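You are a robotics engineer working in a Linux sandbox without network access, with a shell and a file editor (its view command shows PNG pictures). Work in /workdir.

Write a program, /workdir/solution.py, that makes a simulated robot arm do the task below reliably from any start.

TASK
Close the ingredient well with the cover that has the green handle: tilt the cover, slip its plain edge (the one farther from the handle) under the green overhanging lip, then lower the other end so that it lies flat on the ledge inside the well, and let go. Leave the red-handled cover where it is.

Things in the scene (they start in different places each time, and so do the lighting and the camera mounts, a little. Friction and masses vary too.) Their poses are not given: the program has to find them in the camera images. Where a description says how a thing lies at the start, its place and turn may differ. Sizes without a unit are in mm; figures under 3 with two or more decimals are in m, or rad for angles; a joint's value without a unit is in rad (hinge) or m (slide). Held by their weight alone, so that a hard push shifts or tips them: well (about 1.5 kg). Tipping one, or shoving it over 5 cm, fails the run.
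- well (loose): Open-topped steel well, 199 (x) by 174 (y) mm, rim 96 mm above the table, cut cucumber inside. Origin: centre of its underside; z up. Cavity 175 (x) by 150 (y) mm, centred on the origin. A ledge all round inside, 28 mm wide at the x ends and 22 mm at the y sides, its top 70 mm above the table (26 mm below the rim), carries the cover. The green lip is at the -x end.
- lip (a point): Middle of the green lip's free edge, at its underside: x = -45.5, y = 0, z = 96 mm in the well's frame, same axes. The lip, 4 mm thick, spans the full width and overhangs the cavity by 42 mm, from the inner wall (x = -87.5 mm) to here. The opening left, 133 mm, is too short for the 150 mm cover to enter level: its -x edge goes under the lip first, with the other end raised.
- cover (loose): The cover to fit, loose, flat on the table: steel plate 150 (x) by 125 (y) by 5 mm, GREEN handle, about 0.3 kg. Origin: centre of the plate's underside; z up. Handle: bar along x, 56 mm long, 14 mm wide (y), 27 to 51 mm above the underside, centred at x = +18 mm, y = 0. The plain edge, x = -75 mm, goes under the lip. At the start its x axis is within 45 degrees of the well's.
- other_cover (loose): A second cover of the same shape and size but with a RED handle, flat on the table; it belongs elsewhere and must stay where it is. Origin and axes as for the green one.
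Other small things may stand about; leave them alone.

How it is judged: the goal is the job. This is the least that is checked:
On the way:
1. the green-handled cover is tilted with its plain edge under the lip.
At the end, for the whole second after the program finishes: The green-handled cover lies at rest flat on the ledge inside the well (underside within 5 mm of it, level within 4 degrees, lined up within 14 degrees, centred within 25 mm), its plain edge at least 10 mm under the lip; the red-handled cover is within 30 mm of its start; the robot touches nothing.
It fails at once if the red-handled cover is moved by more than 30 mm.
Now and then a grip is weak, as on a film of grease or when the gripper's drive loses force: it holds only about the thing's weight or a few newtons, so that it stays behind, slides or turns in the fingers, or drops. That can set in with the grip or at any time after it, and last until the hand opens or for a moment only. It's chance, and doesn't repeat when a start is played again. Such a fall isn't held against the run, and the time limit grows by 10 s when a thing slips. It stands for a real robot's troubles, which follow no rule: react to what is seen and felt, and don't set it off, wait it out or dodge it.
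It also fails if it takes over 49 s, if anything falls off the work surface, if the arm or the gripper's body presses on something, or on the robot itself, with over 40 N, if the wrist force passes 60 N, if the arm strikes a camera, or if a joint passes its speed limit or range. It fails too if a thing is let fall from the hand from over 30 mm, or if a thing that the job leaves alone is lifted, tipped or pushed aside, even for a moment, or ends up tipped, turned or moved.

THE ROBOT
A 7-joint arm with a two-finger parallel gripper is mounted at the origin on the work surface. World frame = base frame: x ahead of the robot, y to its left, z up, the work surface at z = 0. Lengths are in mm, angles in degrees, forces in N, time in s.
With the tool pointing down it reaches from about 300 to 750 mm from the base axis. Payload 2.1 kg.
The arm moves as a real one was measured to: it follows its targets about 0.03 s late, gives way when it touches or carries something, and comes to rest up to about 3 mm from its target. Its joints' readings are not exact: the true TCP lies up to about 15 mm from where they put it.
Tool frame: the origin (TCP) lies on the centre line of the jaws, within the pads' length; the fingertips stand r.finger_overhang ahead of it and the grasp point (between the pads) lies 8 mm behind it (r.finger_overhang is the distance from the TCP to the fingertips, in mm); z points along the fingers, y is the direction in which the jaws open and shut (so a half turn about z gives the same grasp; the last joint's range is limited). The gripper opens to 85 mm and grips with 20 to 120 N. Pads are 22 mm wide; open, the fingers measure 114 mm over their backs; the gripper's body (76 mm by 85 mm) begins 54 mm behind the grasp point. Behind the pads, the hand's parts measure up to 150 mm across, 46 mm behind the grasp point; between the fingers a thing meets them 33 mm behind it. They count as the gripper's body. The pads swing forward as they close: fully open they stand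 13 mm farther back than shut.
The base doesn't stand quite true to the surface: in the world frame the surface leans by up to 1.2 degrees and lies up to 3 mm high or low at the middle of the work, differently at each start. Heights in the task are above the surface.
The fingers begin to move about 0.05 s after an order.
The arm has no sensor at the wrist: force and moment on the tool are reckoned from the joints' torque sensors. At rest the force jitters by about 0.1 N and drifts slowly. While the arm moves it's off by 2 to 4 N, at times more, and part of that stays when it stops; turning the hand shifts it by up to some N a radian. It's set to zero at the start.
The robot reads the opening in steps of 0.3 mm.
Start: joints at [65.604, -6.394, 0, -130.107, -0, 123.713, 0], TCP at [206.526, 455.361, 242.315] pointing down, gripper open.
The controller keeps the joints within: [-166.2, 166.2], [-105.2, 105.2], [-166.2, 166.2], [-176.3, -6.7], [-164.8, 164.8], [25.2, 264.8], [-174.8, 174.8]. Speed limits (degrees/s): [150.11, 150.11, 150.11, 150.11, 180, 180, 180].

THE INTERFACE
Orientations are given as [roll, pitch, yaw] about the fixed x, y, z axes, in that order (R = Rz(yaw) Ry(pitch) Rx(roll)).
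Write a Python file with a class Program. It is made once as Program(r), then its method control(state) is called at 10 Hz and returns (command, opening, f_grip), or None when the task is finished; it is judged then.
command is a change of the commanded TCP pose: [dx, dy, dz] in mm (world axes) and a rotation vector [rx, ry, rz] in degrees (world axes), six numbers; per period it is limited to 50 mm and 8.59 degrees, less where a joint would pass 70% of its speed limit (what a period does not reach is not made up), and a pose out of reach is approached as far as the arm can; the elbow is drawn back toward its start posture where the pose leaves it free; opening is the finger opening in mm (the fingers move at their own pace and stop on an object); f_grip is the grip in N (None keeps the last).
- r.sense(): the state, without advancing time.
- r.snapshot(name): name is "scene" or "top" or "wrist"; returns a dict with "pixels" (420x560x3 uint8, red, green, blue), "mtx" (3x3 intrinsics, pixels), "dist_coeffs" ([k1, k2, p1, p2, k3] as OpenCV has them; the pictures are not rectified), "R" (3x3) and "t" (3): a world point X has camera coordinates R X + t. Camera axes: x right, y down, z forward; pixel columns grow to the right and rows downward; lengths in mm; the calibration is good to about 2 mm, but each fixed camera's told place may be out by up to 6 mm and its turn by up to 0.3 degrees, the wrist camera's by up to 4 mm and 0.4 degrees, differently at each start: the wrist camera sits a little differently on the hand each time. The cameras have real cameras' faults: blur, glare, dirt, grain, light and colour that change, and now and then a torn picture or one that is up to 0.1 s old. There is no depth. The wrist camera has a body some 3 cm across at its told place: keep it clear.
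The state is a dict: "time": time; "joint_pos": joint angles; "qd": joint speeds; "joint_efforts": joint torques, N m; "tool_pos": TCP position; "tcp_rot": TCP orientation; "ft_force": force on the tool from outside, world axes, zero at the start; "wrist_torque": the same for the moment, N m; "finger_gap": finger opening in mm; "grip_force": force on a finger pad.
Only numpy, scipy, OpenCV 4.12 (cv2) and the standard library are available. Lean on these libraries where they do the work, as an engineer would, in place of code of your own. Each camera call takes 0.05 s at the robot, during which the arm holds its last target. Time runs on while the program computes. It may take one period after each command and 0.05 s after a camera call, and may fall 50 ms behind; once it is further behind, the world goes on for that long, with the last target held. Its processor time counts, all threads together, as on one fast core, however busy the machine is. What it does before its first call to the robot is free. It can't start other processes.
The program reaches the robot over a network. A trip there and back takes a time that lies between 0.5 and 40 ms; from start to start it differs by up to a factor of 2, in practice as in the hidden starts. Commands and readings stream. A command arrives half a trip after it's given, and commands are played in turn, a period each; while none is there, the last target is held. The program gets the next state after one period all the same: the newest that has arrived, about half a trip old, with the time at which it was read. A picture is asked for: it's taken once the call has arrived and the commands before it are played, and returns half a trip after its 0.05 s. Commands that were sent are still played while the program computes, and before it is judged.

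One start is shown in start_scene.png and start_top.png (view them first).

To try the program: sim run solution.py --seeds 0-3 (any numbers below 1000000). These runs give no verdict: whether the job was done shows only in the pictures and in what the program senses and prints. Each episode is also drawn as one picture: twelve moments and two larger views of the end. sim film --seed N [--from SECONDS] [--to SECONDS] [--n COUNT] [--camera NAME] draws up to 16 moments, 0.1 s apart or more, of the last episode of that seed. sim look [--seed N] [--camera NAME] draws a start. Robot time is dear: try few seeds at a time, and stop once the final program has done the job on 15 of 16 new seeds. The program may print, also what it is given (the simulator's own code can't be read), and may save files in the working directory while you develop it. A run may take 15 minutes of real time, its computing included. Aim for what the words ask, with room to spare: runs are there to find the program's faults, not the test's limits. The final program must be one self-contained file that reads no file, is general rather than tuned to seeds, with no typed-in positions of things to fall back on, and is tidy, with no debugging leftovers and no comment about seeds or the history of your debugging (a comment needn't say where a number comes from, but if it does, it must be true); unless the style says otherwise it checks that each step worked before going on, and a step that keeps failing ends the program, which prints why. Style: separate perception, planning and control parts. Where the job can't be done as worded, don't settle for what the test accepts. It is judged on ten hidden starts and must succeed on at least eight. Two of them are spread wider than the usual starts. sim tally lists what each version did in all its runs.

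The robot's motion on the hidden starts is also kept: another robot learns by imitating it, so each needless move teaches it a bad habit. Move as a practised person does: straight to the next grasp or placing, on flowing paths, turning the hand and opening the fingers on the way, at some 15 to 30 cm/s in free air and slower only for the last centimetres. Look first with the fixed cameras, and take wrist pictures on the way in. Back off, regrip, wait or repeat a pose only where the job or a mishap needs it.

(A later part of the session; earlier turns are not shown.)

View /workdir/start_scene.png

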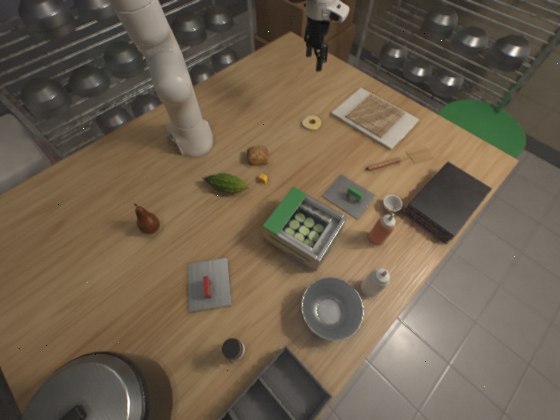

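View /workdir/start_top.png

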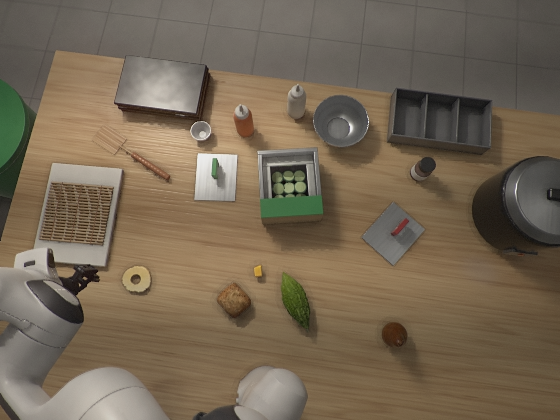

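View /workdir/pics/film_45_14.png

```bash
cd /workdir; python3 show.py 14 6 25; cp pics/s.png pics/s1.png; python3 trk.py 14 10 19 | cut -c1-150;  python3 show.py 18 6 25;python3 trk.py 18 7 14 | cut -c1-150
```

View /workdir/pics/s1.png

View /workdir/pics/s.png

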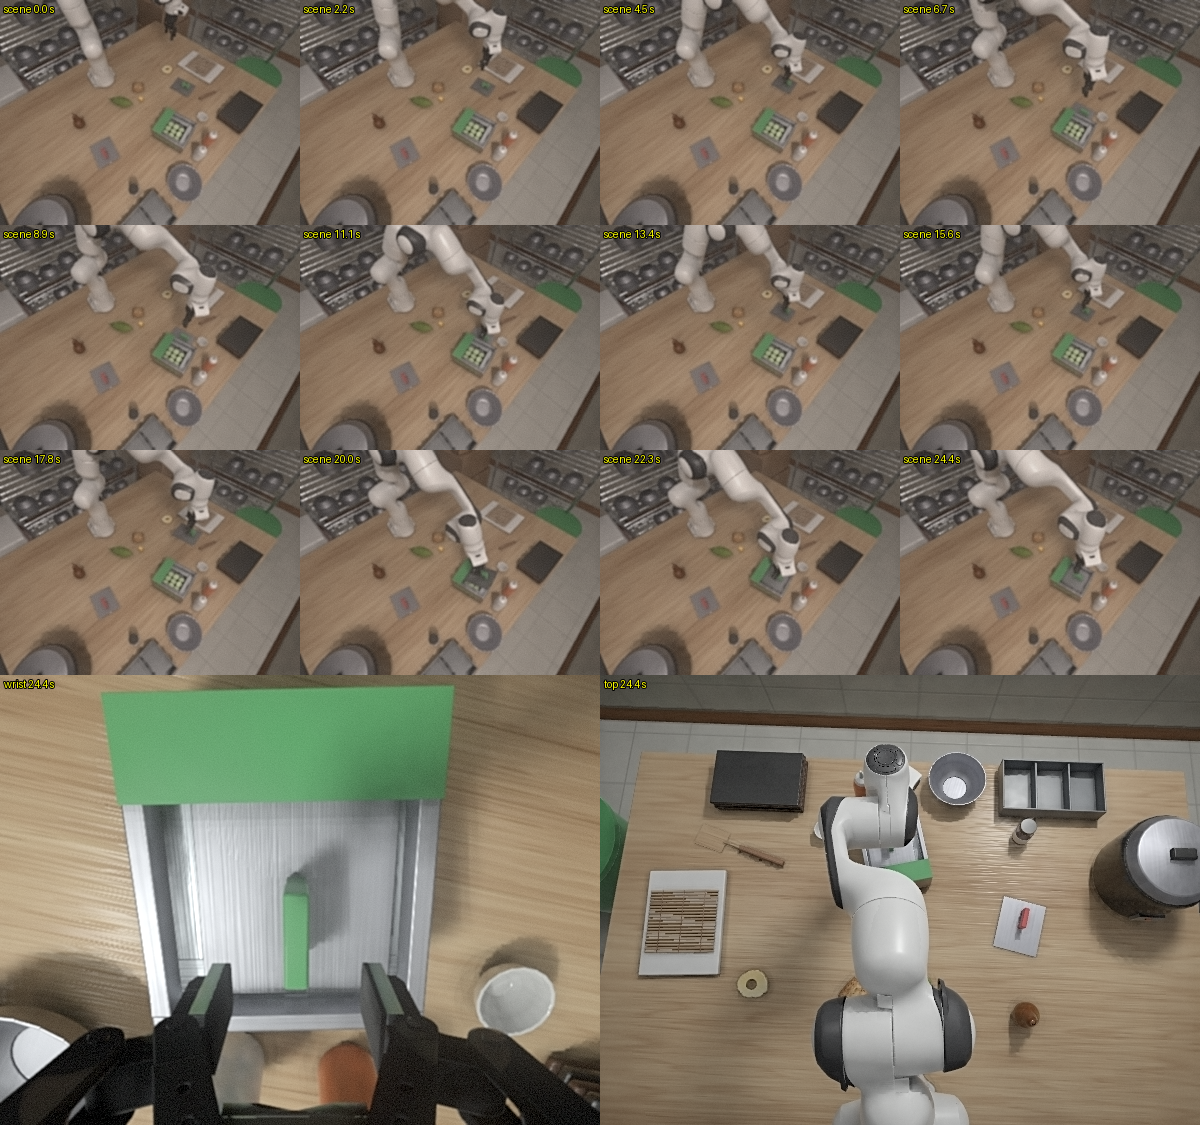

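```text
6.38 wrist cover 1 [ 1.4 -1.9 -0.3  0.   0.1  0.4] 0.07 17
6.38 wrist well_ 1 [-1.2  8.4  3.3 -0.1  0.   0.3] 0.62 36
6.44 wrist cover 1 [ 0.4  0.1  0.1 -0.1 -0.1  0.4] 0.07 16
6.44 wrist well_ 1 [ 0.1  0.3 -0.  -0.1  0.1  0.4] 0.59 37
7.40 wrist cover 5 [ 2.2 -1.  -3.2  0.   2.  -0.9] 0.87 58
7.47 top cover 5 [-0.9  3.2 -0.8  0.4  0.8 -1.2] 0.83 22
7.53 scene cover 5 [ 1.8  0.3  0.4  0.7  1.6 -0.7] 0.80 17
8.41 wrist cover 1 [-0.1  0.3 -3.4 -0.  -0.2 -0. ] 0.91 57
9.28 wrist cover 1 [-0.8  1.   1.4  0.1 -0.3  0.1] 0.87 48
11.04 wrist cover 1 [-0.8  1.4  0.1  0.  -0.3 -0.1] 0.95 29
11.31 wrist cover 2 [ 0.   0.   0.1  0.  -0.1  0. ] 0.95 29
14.97 wrist cover 1 [ 1.3 -0.1 -0.1 -0.3 -0.5 -0. ] 0.86 46
14.97 wrist well_ 1 [ 0. -0.  0.  0.  0.  0.] 0.00 0
15.13 wrist cover 1 [-0.2 -0.1 -0.8  0.2  1.2 -0. ] 0.90 46
15.40 wrist cover 1 [ 0.1  0.3  1.2 -0.  -0.5  0.1] 0.86 45
16.66 wrist cover 1 [-0.7  1.4  0.2  0.2 -0.3  0.1] 0.95 29
17.02 wrist cover 2 [-0.  -0.   0.1  0.  -0.2 -0. ] 0.93 29
18.78 wrist cover 2 [-0.1  0.  -0.1  0.   0.3 -0. ] 0.87 29
18.78 wrist well_ 1 [-1.2 -2.1  9.1 -0.2 -0.5 -0.7] 0.41 30
19.15 wrist cover 2 [-0.1  0.  -0.1  0.  -0.1 -0. ] 0.86 29
19.15 wrist well_ 1 [-1.5 -6.7  6.4 -0.3 -0.5  0.4] 0.59 34
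19.51 wrist cover 2 [ 0.1 -0.   0.  -0.   0.1 -0. ] 0.72 29
19.51 wrist well_ 1 [ 0.2 -1.9  0.4 -0.1 -0.4  0.1] 0.50 36
19.77 wrist cover 2 [ 0.1  0.1 -0.2  0.   0.1  0. ] 0.75 29
19.77 wrist well_ 1 [ 1.  -0.1 -0.1 -0.2 -0.8  0.1] 0.51 51
23.14 wrist cover 1 [-0.9 -1.2 -1.5 -0.8  4.5 -0.5] 0.64 33
23.14 wrist well_ 1 [-10.3  -7.2 -11.4   0.1   0.    0.9] 0.79 71
10.07   [601.1 191.4  62.8] cmd [ 0.3 -0.2 -7.6] F [-0.1 -1.6  1.2] gap 50.1 0 cpu 1 edge [-98.  145.   14.3] tilt 2.4
10.18   [601.3 191.2  55.2] cmd [ 0.3 -0.1 -7.3] F [ 0.  -1.2  1.1] gap 50.1 0 cpu 0 edge [-97.8 144.8   6.6] tilt 2.4
10.28   [601.4 190.9  48.4] cmd [ 0.2 -0.1 -6.6] F [0.2 0.2 1.5] gap 50.1 0 cpu 0 edge [-97.8 144.6  -0.2] tilt 2.4
10.38   [601.5 190.8  41.3] cmd [ 0.  -0.  -1.6] F [-1.2  0.2  0.1] gap 50.1 0 cpu 2 edge [-97.6 144.4  -7.3] tilt 2.5
10.47   [601.9 190.8  36. ] cmd [ 0.  -0.  -1.8] F [ 0.2  0.7 -1.6] gap 50.1 0 cpu 2 edge [-97.2 144.4 -12.6] tilt 2.5
10.57   [602.4 191.   35.5] cmd [0. 0. 0.] F [-0.3 -0.7  0.9] gap 50.1 0 cpu 0 edge [-96.7 144.5 -13.2] tilt 2.6
10.68   [602.8 191.1  35.8] cmd [0. 0. 0.] F [-0.1 -0.4  0.1] gap 45.4 0 cpu 1 edge [-96.3 144.5 -13. ] tilt 2.6
10.78   [602.8 191.1  35.8] cmd [0. 0. 0.] F [-0.7 -0.3 -0.4] gap 30.5 0 cpu 0 edge [-96.3 144.5 -13. ] tilt 2.6
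10.88   [602.8 191.1  35.8] cmd [0. 0. 0.] F [-0.5  0.1  0. ] gap 15.4 0 cpu 0 edge [-96.3 144.5 -13. ] tilt 2.6
10.97 * [602.9 191.2  35.9] cmd [-0.   0.2  0.3] F [-3.7 -0.3 14.6] gap 13.2 74 cpu 30 edge [-95.5 145.   -4.6] tilt 1.5
11.14   [602.9 191.2  35.9] cmd [0.  0.1 0.1] F [-0.   0.3 -0.4] gap 13.2 71 cpu 1 edge [-95.5 145.1  -4.6] tilt 1.5
11.24 * [602.9 191.2  35.9] cmd [-4.2  5.6  0.1] F [-0.1  0.1 -0.1] gap 13.2 71 cpu 42 edge [-95.5 145.1  -4.7] tilt 1.6
11.41   [602.2 192.9  35.9] cmd [-6.6  8.8  0.1] F [ 2.8 -1.4 -1.4] gap 13.2 71 cpu 0 edge [-95.8 146.9  -4.7] tilt 1.5
11.51   [597.4 200.5  35.8] cmd [-6.6  8.8  0.1] F [ 1.7 -2.1 -0.1] gap 13.2 71 cpu 0 edge [-98.9 155.4  -4.7] tilt 1.4
11.61   [588.9 212.4  35.6] cmd [-6.6  8.8  0.1] F [ 0.4 -0.9 -2.6] gap 13.2 71 cpu 0 edge [-104.5  168.8   -4.8] tilt 1.4
11.71   [581.2 222.5  35.4] cmd [-6.7  9.   0.1] F [ 0.5 -1.  -2.5] gap 13.2 71 cpu 1 edge [-109.7  180.4   -5. ] tilt 1.4
11.81   [575.3 229.8  35.3] cmd [-6.6  8.8  0.1] F [ 0.9 -2.1 -2.3] gap 13.2 71 cpu 0 edge [-113.8  188.9   -5.1] tilt 1.4
11.91   [569.  237.9  35.2] cmd [-6.9  9.3  0.1] F [ 0.3 -1.4 -3.7] gap 13.2 71 cpu 0 edge [-118.1  198.2   -5.1] tilt 1.4
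12.01   [561.7 247.7  35.1] cmd [-6.6  8.8  0.1] F [ 1.8 -1.1 -2.9] gap 13.2 71 cpu 0 edge [-123.   209.4   -5.1] tilt 1.3
12.11   [554.4 257.5  35.1] cmd [-7.   9.4  0.1] F [ 1.5  0.2 -3.3] gap 13.2 71 cpu 1 edge [-127.9  220.6   -5.1] tilt 1.3
12.21   [547.8 266.1  35. ] cmd [-6.6  8.8  0.1] F [-0.1 -1.  -3. ] gap 13.2 71 cpu 0 edge [-132.4  230.5   -5.1] tilt 1.3
12.31   [541.2 274.9  35.2] cmd [-7.1  9.5  0.1] F [-1.  -0.  -2.7] gap 13.2 71 cpu 0 edge [-136.9  240.6   -4.9] tilt 1.3
12.41   [534.3 284.2  35.4] cmd [-6.6  8.8  0.1] F [ 1.  -2.  -1.5] gap 13.2 71 cpu 0 edge [-141.5  251.1   -4.6] tilt 1.3
12.51   [527.2 293.6  35.6] cmd [-7.1  9.5  0.1] F [ 1.  -0.7 -3. ] gap 13.2 71 cpu 1 edge [-146.3  261.9   -4.5] tilt 1.3
12.61   [520.5 302.6  35.7] cmd [-6.6  8.8  0.1] F [ 1.4 -1.6 -2.2] gap 13.2 71 cpu 0 edge [-150.8  272.2   -4.4] tilt 1.3
12.71   [513.7 311.8  35.8] cmd [-7.1  9.6  0.1] F [ 0.5  0.5 -1.6] gap 13.2 71 cpu 0 edge [-155.4  282.6   -4.2] tilt 1.3
12.81   [506.8 320.9  35.9] cmd [-6.6  8.8  0.1] F [ 0.  -1.2 -1.4] gap 13.2 71 cpu 1 edge [-160.   293.1   -4. ] tilt 1.3
12.91   [499.9 330.2  36.1] cmd [-6.6  8.8  0.1] F [-1.3  0.8 -1.5] gap 13.2 71 cpu 0 edge [-164.7  303.7   -3.9] tilt 1.3
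13.01   [493.2 339.1  36.2] cmd [-6.6  8.8  0.1] F [ 0.7  0.5 -2. ] gap 13.2 71 cpu 0 edge [-169.2  313.8   -3.7] tilt 1.3
13.11   [486.9 347.6  36.3] cmd [-6.6  8.8  0.1] F [ 0.5  0.5 -1.7] gap 13.2 71 cpu 1 edge [-173.5  323.6   -3.6] tilt 1.3
13.21   [480.3 356.4  36.4] cmd [-6.6  8.8  0.1] F [ 0.4 -0.1 -0.6] gap 13.2 71 cpu 0 edge [-177.9  333.6   -3.5] tilt 1.3
13.31   [473.6 365.3  36.6] cmd [-3.9  5.3  0.1] F [-0.8 -0.6 -1.2] gap 13.2 71 cpu 1 edge [-182.4  343.8   -3.4] tilt 1.3
13.41   [467.7 373.   36.6] cmd [-0.9  1.2  0. ] F [-1.1  0.7 -1.8] gap 13.2 71 cpu 0 edge [-186.5  352.6   -3.3] tilt 1.3
13.51   [465.2 376.1  36.6] cmd [-0.9  1.2  0. ] F [-0.6  0.5 -1.7] gap 13.2 71 cpu 1 edge [-188.2  356.2   -3.3] tilt 1.3
13.61   [465.8 375.3  36.6] cmd [ 0.  0. -2.] F [-0.1 -1.1 -0.6] gap 13.2 71 cpu 0 edge [-187.8  355.5   -3.3] tilt 1.3
13.71   [465.7 375.2  36.5] cmd [ 0.  0. -2.] F [ 0.6 -0.5 -0.6] gap 13.2 71 cpu 0 edge [-187.9  355.4   -3.4] tilt 1.3
13.81   [465.2 375.1  35.4] cmd [ 0.  0. -2.] F [-0.9  0.9 -0.6] gap 13.2 71 cpu 0 edge [-188.4  355.3   -4.5] tilt 1.3
13.91   [465.  375.1  32.8] cmd [0. 0. 0.] F [-8.1 -5.4 35.9] gap 13.2 77 cpu 0 edge [-188.6  355.4   -7.1] tilt 1.3
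14.01   [465.4 375.5  32.7] cmd [0. 0. 0.] F [ 1.7  1.1 -0.2] gap 17.9 0 cpu 0 edge [-188.1  355.7   -7.3] tilt 1.4
14.11   [465.5 375.4  32.6] cmd [-0.1 -0.   7. ] F [ 1.7  1.3 -0.7] gap 32.5 0 cpu 0 edge [-188.   355.5   -7.4] tilt 1.4
14.21   [466.1 375.9  34.1] cmd [-0.3 -0.  14. ] F [ 0.1  2.  -3.3] gap 47.6 0 cpu 0 edge [-187.2  355.9   -6.1] tilt 1.5
14.31   [467.2 376.8  43.7] cmd [-0.4 -0.  20. ] F [ 2.8 -0.7 -3.7] gap 50.1 0 cpu 1 edge [-185.8  356.5    3.2] tilt 1.7
14.41   [467.6 377.   63.8] cmd [-0.4 -0.  18.5] F [ 1.2  1.9 -1.2] gap 50.1 0 cpu 0 edge [-185.4  356.5   23.2] tilt 1.8
14.51   [467.  376.7  87.6] cmd [-0.2 -0.  12.9] F [-0.5  2.2 -0.8] gap 50.1 0 cpu 0 edge [-186.1  356.4   47.1] tilt 1.8
14.61   [465.6 376.1 104.6] cmd [-0.2 -0.   8.1] F [ 0.4  0.9 -0.5] gap 50.1 0 cpu 0 edge [-187.7  356.    64.1] tilt 1.7
14.71   [464.8 375.6 111.9] cmd [-0.1 -0.   2.9] F [-1.  -0.4 -0.1] gap 50.1 0 cpu 0 edge [-188.6  355.8   71.5] tilt 1.7
14.81   [464.8 375.6 114.7] cmd [-0.  -0.   1.8] F [-0.6 -0.1 -2.7] gap 50.1 0 cpu 0 edge [-188.7  355.7   74.3] tilt 1.6
14.91 * [464.9 375.6 116.2] cmd [-0.1  0.2 -7. ] F [ 0.2  0.5 -1.5] gap 50.1 0 cpu 35 edge [-188.6  355.7   75.8] tilt 1.6
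15.07 * [464.2 375.3 115.7] cmd [  0.3   0.2 -11.1] F [ 0.3 -0.8  1.4] gap 50.1 0 cpu 32 edge [-189.3  355.5   75.5] tilt 1.5
15.23   [463.5 375.3 105.5] cmd [  0.2   0.1 -11. ] F [0.1 1.4 1.5] gap 50.1 0 cpu 0 edge [-190.1  355.6   65.5] tilt 1.4
15.33 * [463.5 374.8  93.9] cmd [  0.    0.2 -10.9] F [ 1.3 -0.3  1.6] gap 50.1 0 cpu 30 edge [-190.3  355.2   54.2] tilt 1.2
15.50   [464.5 375.6  81. ] cmd [  0.1   0.1 -10. ] F [0.9 0.1 1.3] gap 50.1 0 cpu 0 edge [-189.1  355.8   41.1] tilt 1.3
15.60   [464.1 375.9  74.4] cmd [ 0.1  0.1 -9. ] F [-1.   0.2  1.9] gap 50.1 0 cpu 0 edge [-189.4  356.2   34.6] tilt 1.3
15.70   [463.7 376.   62.3] cmd [ 0.1  0.  -8.3] F [-0.2 -0.2 -0.3] gap 50.1 0 cpu 0 edge [-189.7  356.4   22.4] tilt 1.3
15.80   [464.  375.9  51.6] cmd [ 0.1  0.  -7.3] F [-0.2  2.4 -0. ] gap 50.1 0 cpu 0 edge [-189.3  356.3   11.6] tilt 1.3
15.90   [464.1 375.8  45. ] cmd [ 0.1 -0.  -6.7] F [-0.9  1.6 -0.6] gap 50.1 0 cpu 0 edge [-189.2  356.2    5. ] tilt 1.4
16.00   [464.  375.8  39.5] cmd [ 0.1 -0.  -3. ] F [-1.   0.4  0.5] gap 50.1 0 cpu 0 edge [-189.4  356.2   -0.5] tilt 1.4
16.10   [464.1 375.8  33.8] cmd [ 0. -0. -1.] F [ 1.6 -1.   0.2] gap 50.1 0 cpu 0 edge [-189.3  356.2   -6.2] tilt 1.4
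16.20   [464.5 376.   31.5] cmd [0. 0. 0.] F [ 0.1 -0.3  0.6] gap 50.1 0 cpu 0 edge [-188.8  356.3   -8.6] tilt 1.4
16.30   [465.1 376.5  32. ] cmd [0. 0. 0.] F [ 1.3 -1.1 -0.6] gap 45.4 0 cpu 0 edge [-188.   356.7   -8.1] tilt 1.5
16.40   [465.3 376.6  32.2] cmd [0. 0. 0.] F [ 0.5 -1.4 -1.1] gap 30.5 0 cpu 0 edge [-187.8  356.8   -8. ] tilt 1.5
16.50   [465.3 376.6  32.2] cmd [0. 0. 0.] F [ 0.8 -6.2  3. ] gap 15.4 3 cpu 0 edge [-187.8  356.7   -8. ] tilt 1.5
16.60 * [465.4 376.6  32.4] cmd [ 0. -0.  7.] F [-0.4  1.   0.1] gap 13.2 71 cpu 31 edge [-187.9  356.6   -7.5] tilt 1.6
16.76   [465.5 376.6  33.2] cmd [ 0.1 -0.2 14. ] F [-0.2  0.8 -4.4] gap 13.2 70 cpu 0 edge [-187.8  356.6   -6.7] tilt 1.6
16.86   [466.3 377.   41.7] cmd [ 0.5 -0.7 21. ] F [ 0.9 -0.1 -7.1] gap 13.2 70 cpu 0 edge [-186.9  356.8    1.6] tilt 1.7
16.96 * [467.5 377.2  62.3] cmd [ 1.1 -1.4 21.9] F [ 0.2  0.8 -3.7] gap 13.2 70 cpu 50 edge [-185.7  356.7   21.9] tilt 2.0
17.12   [466.9 375.3  89.3] cmd [ 1.9 -2.4 21.8] F [-1.5  0.9 -4.2] gap 13.2 70 cpu 0 edge [-186.8  354.8   49.1] tilt 1.8
17.22   [468.4 373.7 103.8] cmd [ 3.  -4.  21.4] F [ 0.3  1.2 -5.4] gap 13.2 70 cpu 0 edge [-185.7  352.8   63.6] tilt 1.8
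17.32   [471.9 370.5 129.3] cmd [ 5.3 -6.9 20.6] F [-1.   0.6 -2.8] gap 13.2 70 cpu 0 edge [-183.1  349.    89. ] tilt 1.9
17.42   [475.6 364.2 154.6] cmd [ 10.2 -13.4  15.6] F [-1.1  1.3 -0.1] gap 13.2 70 cpu 0 edge [-181.2  341.9  114.7] tilt 1.6
17.52   [482.4 353.7 171.9] cmd [ 14.3 -19.4   6.3] F [ 0.2  1.9 -1.6] gap 13.2 70 cpu 0 edge [-177.1  330.2  132.4] tilt 1.3
17.62   [496.1 336.1 181.1] cmd [ 15.  -21.1   4.7] F [-2.3  3.2 -0.8] gap 13.2 70 cpu 0 edge [-167.7  309.9  141.6] tilt 1.2
17.72   [513.7 312.8 184. ] cmd [ 15.4 -22.    3.9] F [ 0.7  1.4 -1.8] gap 13.2 70 cpu 0 edge [-155.6  283.2  143.7] tilt 1.8
17.82   [529.8 291.3 187.3] cmd [ 14.9 -21.5   3.2] F [-1.3  1.1 -0.4] gap 13.2 70 cpu 0 edge [-144.   258.4  145. ] tilt 3.2
17.92   [543.5 270.7 191.9] cmd [ 14.4 -20.9   2.7] F [-2.2 -0.6 -1.4] gap 13.2 70 cpu 1 edge [-134.1  234.8  146.9] tilt 5.0
18.02   [557.3 249.3 195.3] cmd [ 14.  -20.4   2.4] F [ 0.4  0.3 -0.3] gap 13.2 70 cpu 0 edge [-124.2  210.5  147.7] tilt 6.9
18.12   [571.9 228.1 197.1] cmd [ 13.7 -20.    2.1] F [ 0.   0.4 -0.9] gap 13.2 70 cpu 2 edge [-113.5  186.2  146.8] tilt 8.9
18.22   [585.9 207.7 198.8] cmd [ 13.5 -19.6   1.9] F [-0.7  1.  -0.7] gap 13.2 70 cpu 0 edge [-102.9  162.6  145.6] tilt 11.0
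18.32   [599.  187.9 200.9] cmd [ 13.3 -19.2   1.6] F [ 0.2  0.9 -0.9] gap 13.2 70 cpu 0 edge [-93.  139.8 145.1] tilt 13.0
18.42   [611.6 168.4 203.1] cmd [ 13.1 -18.8   1.2] F [-0.9 -0.8  1.4] gap 13.2 70 cpu 0 edge [-83.7 117.7 145. ] tilt 14.8
18.52   [623.7 148.9 205.3] cmd [ 12.6 -18.    0.7] F [-0.3  1.3 -0.3] gap 13.2 70 cpu 2 edge [-74.8  95.7 145. ] tilt 16.5
18.62   [635.6 130.3 205.5] cmd [ 11.7 -16.4  -0.1] F [0.9 1.8 0.6] gap 13.2 70 cpu 2 edge [-66.   74.7 143.4] tilt 17.9
18.72 * [647.5 113.  204.9] cmd [  9.5 -15.1   2.3] F [ 0.9  1.3 -0.1] gap 13.2 70 cpu 68 edge [-55.7  54.7 135.1] tilt 18.6
18.88   [657.5  99.6 204.7] cmd [  8.2 -12.2  -1.5] F [-0.3  0.8 -1.4] gap 13.2 70 cpu 0 edge [-48.3  39.4 134.1] tilt 19.2
18.98   [665.1  89.4 208. ] cmd [ 6.  -8.9 -4.5] F [-1.   2.3  0.2] gap 13.2 70 cpu 1 edge [-42.4  28.  136.5] tilt 19.9
6.13 wrist cover 10 [-6.8  0.3 10.   0.   6.7 -0. ] 0.68 29
6.13 wrist well_ 1 [ 0.4 -1.9 -1.5 -0.  -0.1 -0.1] 0.71 38
6.59 wrist cover 1 [ 0.  0.  0. -0. -0.  0.] 0.00 0
6.59 wrist well_ 1 [ 1.4 -0.6  1.4  0.3 -0.8  0.3] 0.54 86
6.65 wrist cover 1 [ 0.  0.  0. -0. -0.  0.] 0.00 0
6.65 wrist well_ 1 [ 0.7  0.2  0.3  0.3 -0.4  0.1] 0.54 87
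7.72 wrist cover 5 [ 2.7 -7.5 -0.8 -5.7  1.1  1.5] 0.66 51
7.78 top cover 5 [-0.4  2.1  1.8  3.6  1.2 -0.9] 0.30 16
7.83 scene cover 5 [ 0.6 -2.7 -0.4 -0.7  0.3 -2.1] 0.77 14
8.35 wrist cover 1 [-0.2  0.3 -3.   0.2  0.4 -0. ] 0.69 49
8.82 wrist cover 1 [-0.3  0.4 -1.2  0.2  0.3  0. ] 0.69 46
10.28 wrist cover 1 [-0.6 -7.9  4.  -0.9  1.1 -0.1] 0.57 32
10.64 wrist cover 10 [ 0.2  0.3 17.8  0.   1.6  0. ] 0.69 28
10.64 wrist well_ 1 [ 1.5 -2.4 -1.5  0.   0.  -0.2] 0.83 17
10.96 wrist cover 2 [-0.   1.8 -4.4  0.  -0.5 -0. ] 0.76 28
13.12 wrist cover 1 [  0.3   6.5 -14.2  -0.4  -0.2  -0.2] 0.63 48
13.12 wrist well_ 1 [ 1.   0.8  0.5 -0.1 -0.2  0.3] 0.70 69
13.38 wrist cover 1 [-0.   0.2 -1.8  0.1 -1.  -0.2] 0.66 46
13.63 wrist cover 1 [ 0.   0.1 -1.  -0.  -0.7 -0.1] 0.65 45
14.89 wrist cover 1 [-0.8  2.  -1.3  0.3 -0.3 -0.2] 0.70 29
15.35 wrist cover 2 [-0.  -0.2  0.4 -0.  -0.   0. ] 0.68 29
15.35 wrist well_ 1 [-1.   1.  -0.2 -0.  -0.2  0.1] 0.67 64
18.52 wrist cover 1 [ 1.5 -0.2 -1.5  0.5  2.5 -0.1] 0.56 29
18.52 wrist well_ 1 [ 2.3 -1.4 -0.4  0.  -0.2 -0.1] 0.76 70
 7.05   [544.6  70.8 238.5] cmd [ 0.   0.  11.8] F [0.6 0.2 0.4] gap 50.1 0 cpu 2 edge [-43.8   7.2 178.9] tilt 8.7
 7.15   [544.7  70.9 255.4] cmd [0.  0.  8.4] F [0.1 0.8 2.3] gap 50.1 0 cpu 0 edge [-46.3   7.5 201.4] tilt 4.7
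 7.25   [545.9  70.6 263.4] cmd [0.  0.  4.8] F [ 0.5 -2.2  1.4] gap 50.1 0 cpu 0 edge [-46.8   7.5 213.4] tilt 2.0
 7.35   [546.6  71.1 267.1] cmd [0.  0.  1.3] F [ 0.8 -1.1  0.1] gap 50.1 0 cpu 0 edge [-47.3   8.1 219.7] tilt 0.3
 7.45   [547.   71.4 270.6] cmd [0.  0.  1.2] F [ 0.4  0.2 -0.8] gap 50.1 0 cpu 1 edge [-47.4   8.6 224.2] tilt 0.6
 7.55   [546.4  71.5 271.6] cmd [0. 0. 0.] F [ 1.1 -0.7 -1.8] gap 50.1 0 cpu 0 edge [-48.1   8.5 225.6] tilt 0.8
 7.65 * [546.   71.5 271.7] cmd [ 0.5  0.1 -7. ] F [ 0.3  0.  -0.3] gap 50.1 0 cpu 853 edge [-48.5   8.4 225.9] tilt 0.9
 8.18   [546.   71.5 270. ] cmd [  0.8   0.1 -11. ] F [0.4 0.8 2. ] gap 50.1 0 cpu 0 edge [-48.6   8.4 224.4] tilt 1.0
 8.28 * [546.7  71.5 261. ] cmd [  0.8   0.1 -11.1] F [ 0.6 -0.7  2.2] gap 50.1 0 cpu 32 edge [-48.1   8.6 215.3] tilt 1.0
 8.45   [548.2  71.8 246. ] cmd [  0.8   0.1 -11. ] F [1.  0.9 2.6] gap 50.1 0 cpu 0 edge [-47.    9.3 199.9] tilt 0.8
 8.55   [548.5  71.9 238.5] cmd [  0.7   0.1 -11. ] F [-0.7 -0.2  5.4] gap 50.1 0 cpu 0 edge [-46.8   9.7 192.3] tilt 0.6
 8.65   [548.9  71.7 225.4] cmd [  0.7   0.1 -11. ] F [-1.9  0.8  0.7] gap 50.1 0 cpu 0 edge [-46.7   9.6 179.1] tilt 0.6
 8.75 * [550.1  72.  212.6] cmd [  0.7   0.2 -11.1] F [ 0.8 -1.8  1.3] gap 50.1 0 cpu 30 edge [-45.8  10.3 166. ] tilt 0.4
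 8.92   [551.   72.4 204. ] cmd [  0.6   0.1 -10.9] F [-0.4 -1.3  2. ] gap 50.1 0 cpu 0 edge [-45.1  11.1 157.2] tilt 0.3
 9.02   [550.8  72.4 195.4] cmd [  0.5   0.1 -10. ] F [0.4 0.3 2.2] gap 50.1 0 cpu 0 edge [-45.6  11.2 148.7] tilt 0.4
 9.12   [551.5  72.3 180.8] cmd [ 0.4  0.1 -9.3] F [0.4 0.2 1.2] gap 50.1 0 cpu 0 edge [-45.2  11.2 134.1] tilt 0.4
 9.22   [552.7  72.7 169.6] cmd [ 0.3  0.1 -8.7] F [-0.7  0.1  1.5] gap 50.1 0 cpu 0 edge [-44.4  11.9 122.7] tilt 0.4
 9.32   [553.   72.9 162.8] cmd [ 0.3  0.1 -8. ] F [0.2 0.9 1.6] gap 50.1 0 cpu 0 edge [-44.3  12.2 115.9] tilt 0.4
 9.42   [552.9  72.7 155.7] cmd [ 0.2  0.1 -7.3] F [-1.  -0.5  0.9] gap 50.1 0 cpu 0 edge [-44.5  12.1 108.7] tilt 0.4
 9.52   [553.1  72.8 147.2] cmd [ 0.2  0.1 -6.7] F [ 1.6 -1.8 -0.3] gap 50.1 0 cpu 0 edge [-44.5  12.1 100.2] tilt 0.4
 9.62   [553.5  73.  139.7] cmd [ 0.   0.  -1.5] F [-0.6  0.8  1.2] gap 50.1 0 cpu 0 edge [-44.3  12.4  92.7] tilt 0.4
 9.72   [553.9  73.  135.2] cmd [ 0.   0.  -0.7] F [-0.8 -0.4  0. ] gap 50.1 0 cpu 0 edge [-44.1  12.5  88.1] tilt 0.4
 9.82   [554.1  73.1 135.1] cmd [0. 0. 0.] F [-0.8  0.7  0.8] gap 50.1 0 cpu 0 edge [-43.8  12.7  87.9] tilt 0.4
 9.92   [554.1  73.2 135.1] cmd [0. 0. 0.] F [-0.9 -0.1  0.8] gap 45.4 0 cpu 0 edge [-43.9  12.8  88. ] tilt 0.5
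10.02   [554.1  73.3 135.1] cmd [0. 0. 0.] F [-0.6 -0.   0.7] gap 30.5 0 cpu 0 edge [-43.9  13.   88. ] tilt 0.5
10.12   [554.1  73.5 135. ] cmd [0. 0. 0.] F [-1.2 -3.   2.4] gap 15.4 3 cpu 0 edge [-44.   13.1  88. ] tilt 0.5
10.22 * [554.1  73.5 135.2] cmd [-0. -0.  7.] F [ 0.1 -0.8  1.6] gap 13.2 70 cpu 37 edge [-39.8   3.3  99.6] tilt 1.6
10.38   [554.3  73.6 136. ] cmd [-0.1 -0.  14. ] F [-0.1  0.1 -4.8] gap 13.2 69 cpu 0 edge [-39.6   3.5 100.3] tilt 1.6
10.48   [555.1  73.9 144.2] cmd [-0.2 -0.  13.7] F [ 1.  -0.2 -7.1] gap 13.2 69 cpu 0 edge [-38.6   3.9 108.1] tilt 1.3
10.58 * [555.9  73.9 162.7] cmd [-0.1 -0.   6.8] F [ 0.5  0.1 -4.6] gap 13.2 69 cpu 154 edge [-37.8   6.3 145.6] tilt 2.1
10.80   [551.9  73.5 172.3] cmd [-0.1 -0.   3.4] F [ 0.5  0.8 -3.8] gap 13.2 69 cpu 0 edge [-41.3   5.  155.2] tilt 2.1
10.90 * [553.9  73.6 174.2] cmd [ 0.2 -0.5 -5.8] F [ 0.7  1.4 -2.8] gap 13.2 69 cpu 38 edge [-39.4   7.4 151.2] tilt 1.1
11.06   [554.2  73.5 179.1] cmd [ 0.3 -0.8 -9.1] F [ 1.8 -1.  -0.5] gap 13.2 69 cpu 0 edge [-38.9   7.3 155.3] tilt 0.5
11.16   [554.3  72.3 170.6] cmd [ 0.3 -0.8 -9.1] F [ 0.6 -0.8 -0.9] gap 13.2 69 cpu 1 edge [-38.5   6.  144.9] tilt 1.0
11.26   [553.5  71.5 157.8] cmd [ 0.3 -0.8 -9.1] F [ 0.1  0.6 -1.3] gap 13.2 69 cpu 0 edge [-38.9   4.8 129.4] tilt 2.9
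11.36   [553.4  70.8 148. ] cmd [ 0.3 -0.8 -9.1] F [-1.2 -0.3 -2.1] gap 13.2 69 cpu 0 edge [-38.5   3.8 117.2] tilt 4.6
11.46   [554.2  70.3 140.8] cmd [ 0.3 -0.8 -9.1] F [ 0.6 -0.5  0.8] gap 13.2 69 cpu 1 edge [-37.1   3.3 107.5] tilt 6.4
11.56   [554.2  69.6 132.1] cmd [ 0.3 -0.8 -9.1] F [-0.4 -1.  -0.6] gap 13.2 69 cpu 0 edge [-36.5   2.6  96.5] tilt 8.1
11.66   [556.1  68.9 126.6] cmd [ 0.1 -0.3 -3.8] F [-1.6  0.2  8.5] gap 13.2 70 cpu 0 edge [-33.7   2.2  88. ] tilt 10.2
11.76   [557.1  68.9 126.5] cmd [0.8 1.1 6.1] F [-6.1  0.2 22.4] gap 13.2 73 cpu 0 edge [-32.2   2.6  85.9] tilt 11.7
11.86   [557.1  68.9 126.9] cmd [0.3 0.4 2.7] F [-3.   0.2 11.9] gap 13.2 72 cpu 0 edge [-32.    2.6  85.9] tilt 11.9
11.96   [557.2  69.  127.2] cmd [0. 0. 0.] F [-1.8 -0.6  5. ] gap 13.2 71 cpu 0 edge [-31.9   2.7  86.2] tilt 11.9
12.06   [557.   69.  126.9] cmd [0. 0. 0.] F [ 0.8 -0.1 -2.7] gap 17.9 0 cpu 0 edge [-32.1   2.7  86.1] tilt 11.9
12.16   [556.3  68.9 125.2] cmd [-1.8  0.3  6.7] F [ 1.6 -0.5 -1.9] gap 32.5 0 cpu 0 edge [-32.9   2.3  84.6] tilt 11.7
12.26   [556.8  69.1 126.7] cmd [-3.7  0.6 13.5] F [ 2.5 -0.4 -5.3] gap 47.6 0 cpu 0 edge [-32.3   2.6  85.9] tilt 11.9
12.36   [556.2  69.6 136.4] cmd [-5.2  0.8 19.3] F [ 1.7  0.2 -4.6] gap 50.1 0 cpu 0 edge [-32.7   3.1  95.2] tilt 12.1
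12.46   [551.6  70.3 155.5] cmd [-5.2  0.8 19.3] F [ 1.1  0.2 -4.3] gap 50.1 0 cpu 0 edge [-36.8   2.8 114.4] tilt 12.2
12.56   [545.2  71.1 178.7] cmd [-4.8  0.8 17.6] F [ 0.  -0.2 -1.9] gap 50.1 0 cpu 0 edge [-42.7   2.2 137.7] tilt 12.2
12.66   [539.1  71.6 197.9] cmd [-3.3  0.5 12.1] F [ 1.2 -0.1 -3. ] gap 50.1 0 cpu 0 edge [-48.2   1.4 157.1] tilt 12.2
12.76   [534.8  72.2 211.4] cmd [-2.   0.3  7.5] F [ 1.9 -1.6 -1.4] gap 50.1 0 cpu 0 edge [-52.2   1.  170.8] tilt 12.1
12.86   [531.9  72.8 219.7] cmd [-0.7  0.1  2.5] F [ 1.6 -0.6 -0.6] gap 50.1 0 cpu 1 edge [-55.    0.9 179.2] tilt 12.0
12.96   [530.4  73.2 223.6] cmd [-0.5  0.1  1.7] F [ 1.5  0.3 -0.1] gap 50.1 0 cpu 0 edge [-56.6   0.9 183.2] tilt 12.0
13.06 * [530.   73.4 224.2] cmd [ 2.3 -0.1 -6.5] F [ 1.5 -0.3 -0.2] gap 50.1 0 cpu 50 edge [-57.2   0.2 183.6] tilt 11.8
13.22   [529.8  73.  223. ] cmd [  3.5  -0.1 -10.3] F [-0.1 -1.   0.2] gap 50.1 0 cpu 0 edge [-57.4  -0.2 182.6] tilt 11.7
13.32 * [530.6  72.5 214.7] cmd [  3.1  -0.1 -10.6] F [-1.1 -0.5  1.2] gap 50.1 0 cpu 37 edge [-57.   -0.6 175.2] tilt 11.1
13.47   [537.   73.1 200.7] cmd [  3.   -0.2 -10.6] F [0.4 1.  1.8] gap 50.1 0 cpu 1 edge [-51.5   1.5 161.3] tilt 10.8
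13.57 * [538.4  72.9 192.6] cmd [  2.8  -0.2 -10.7] F [-0.9 -0.2  1.4] gap 50.1 0 cpu 34 edge [-50.3   1.6 153.3] tilt 10.7
13.73   [542.1  72.7 180.3] cmd [  2.7  -0.3 -10. ] F [0.8 0.5 0.2] gap 50.1 0 cpu 0 edge [-47.1   2.4 140.9] tilt 10.8
13.83   [544.   72.2 171.8] cmd [ 2.4 -0.4 -9. ] F [-0.2 -0.6  1.8] gap 50.1 0 cpu 0 edge [-45.3   2.4 132.3] tilt 10.9
13.93   [546.5  72.  160.2] cmd [ 2.1 -0.4 -8.1] F [ 0.9  1.3 -0.9] gap 50.1 0 cpu 0 edge [-43.1   2.8 120.6] tilt 10.8
```

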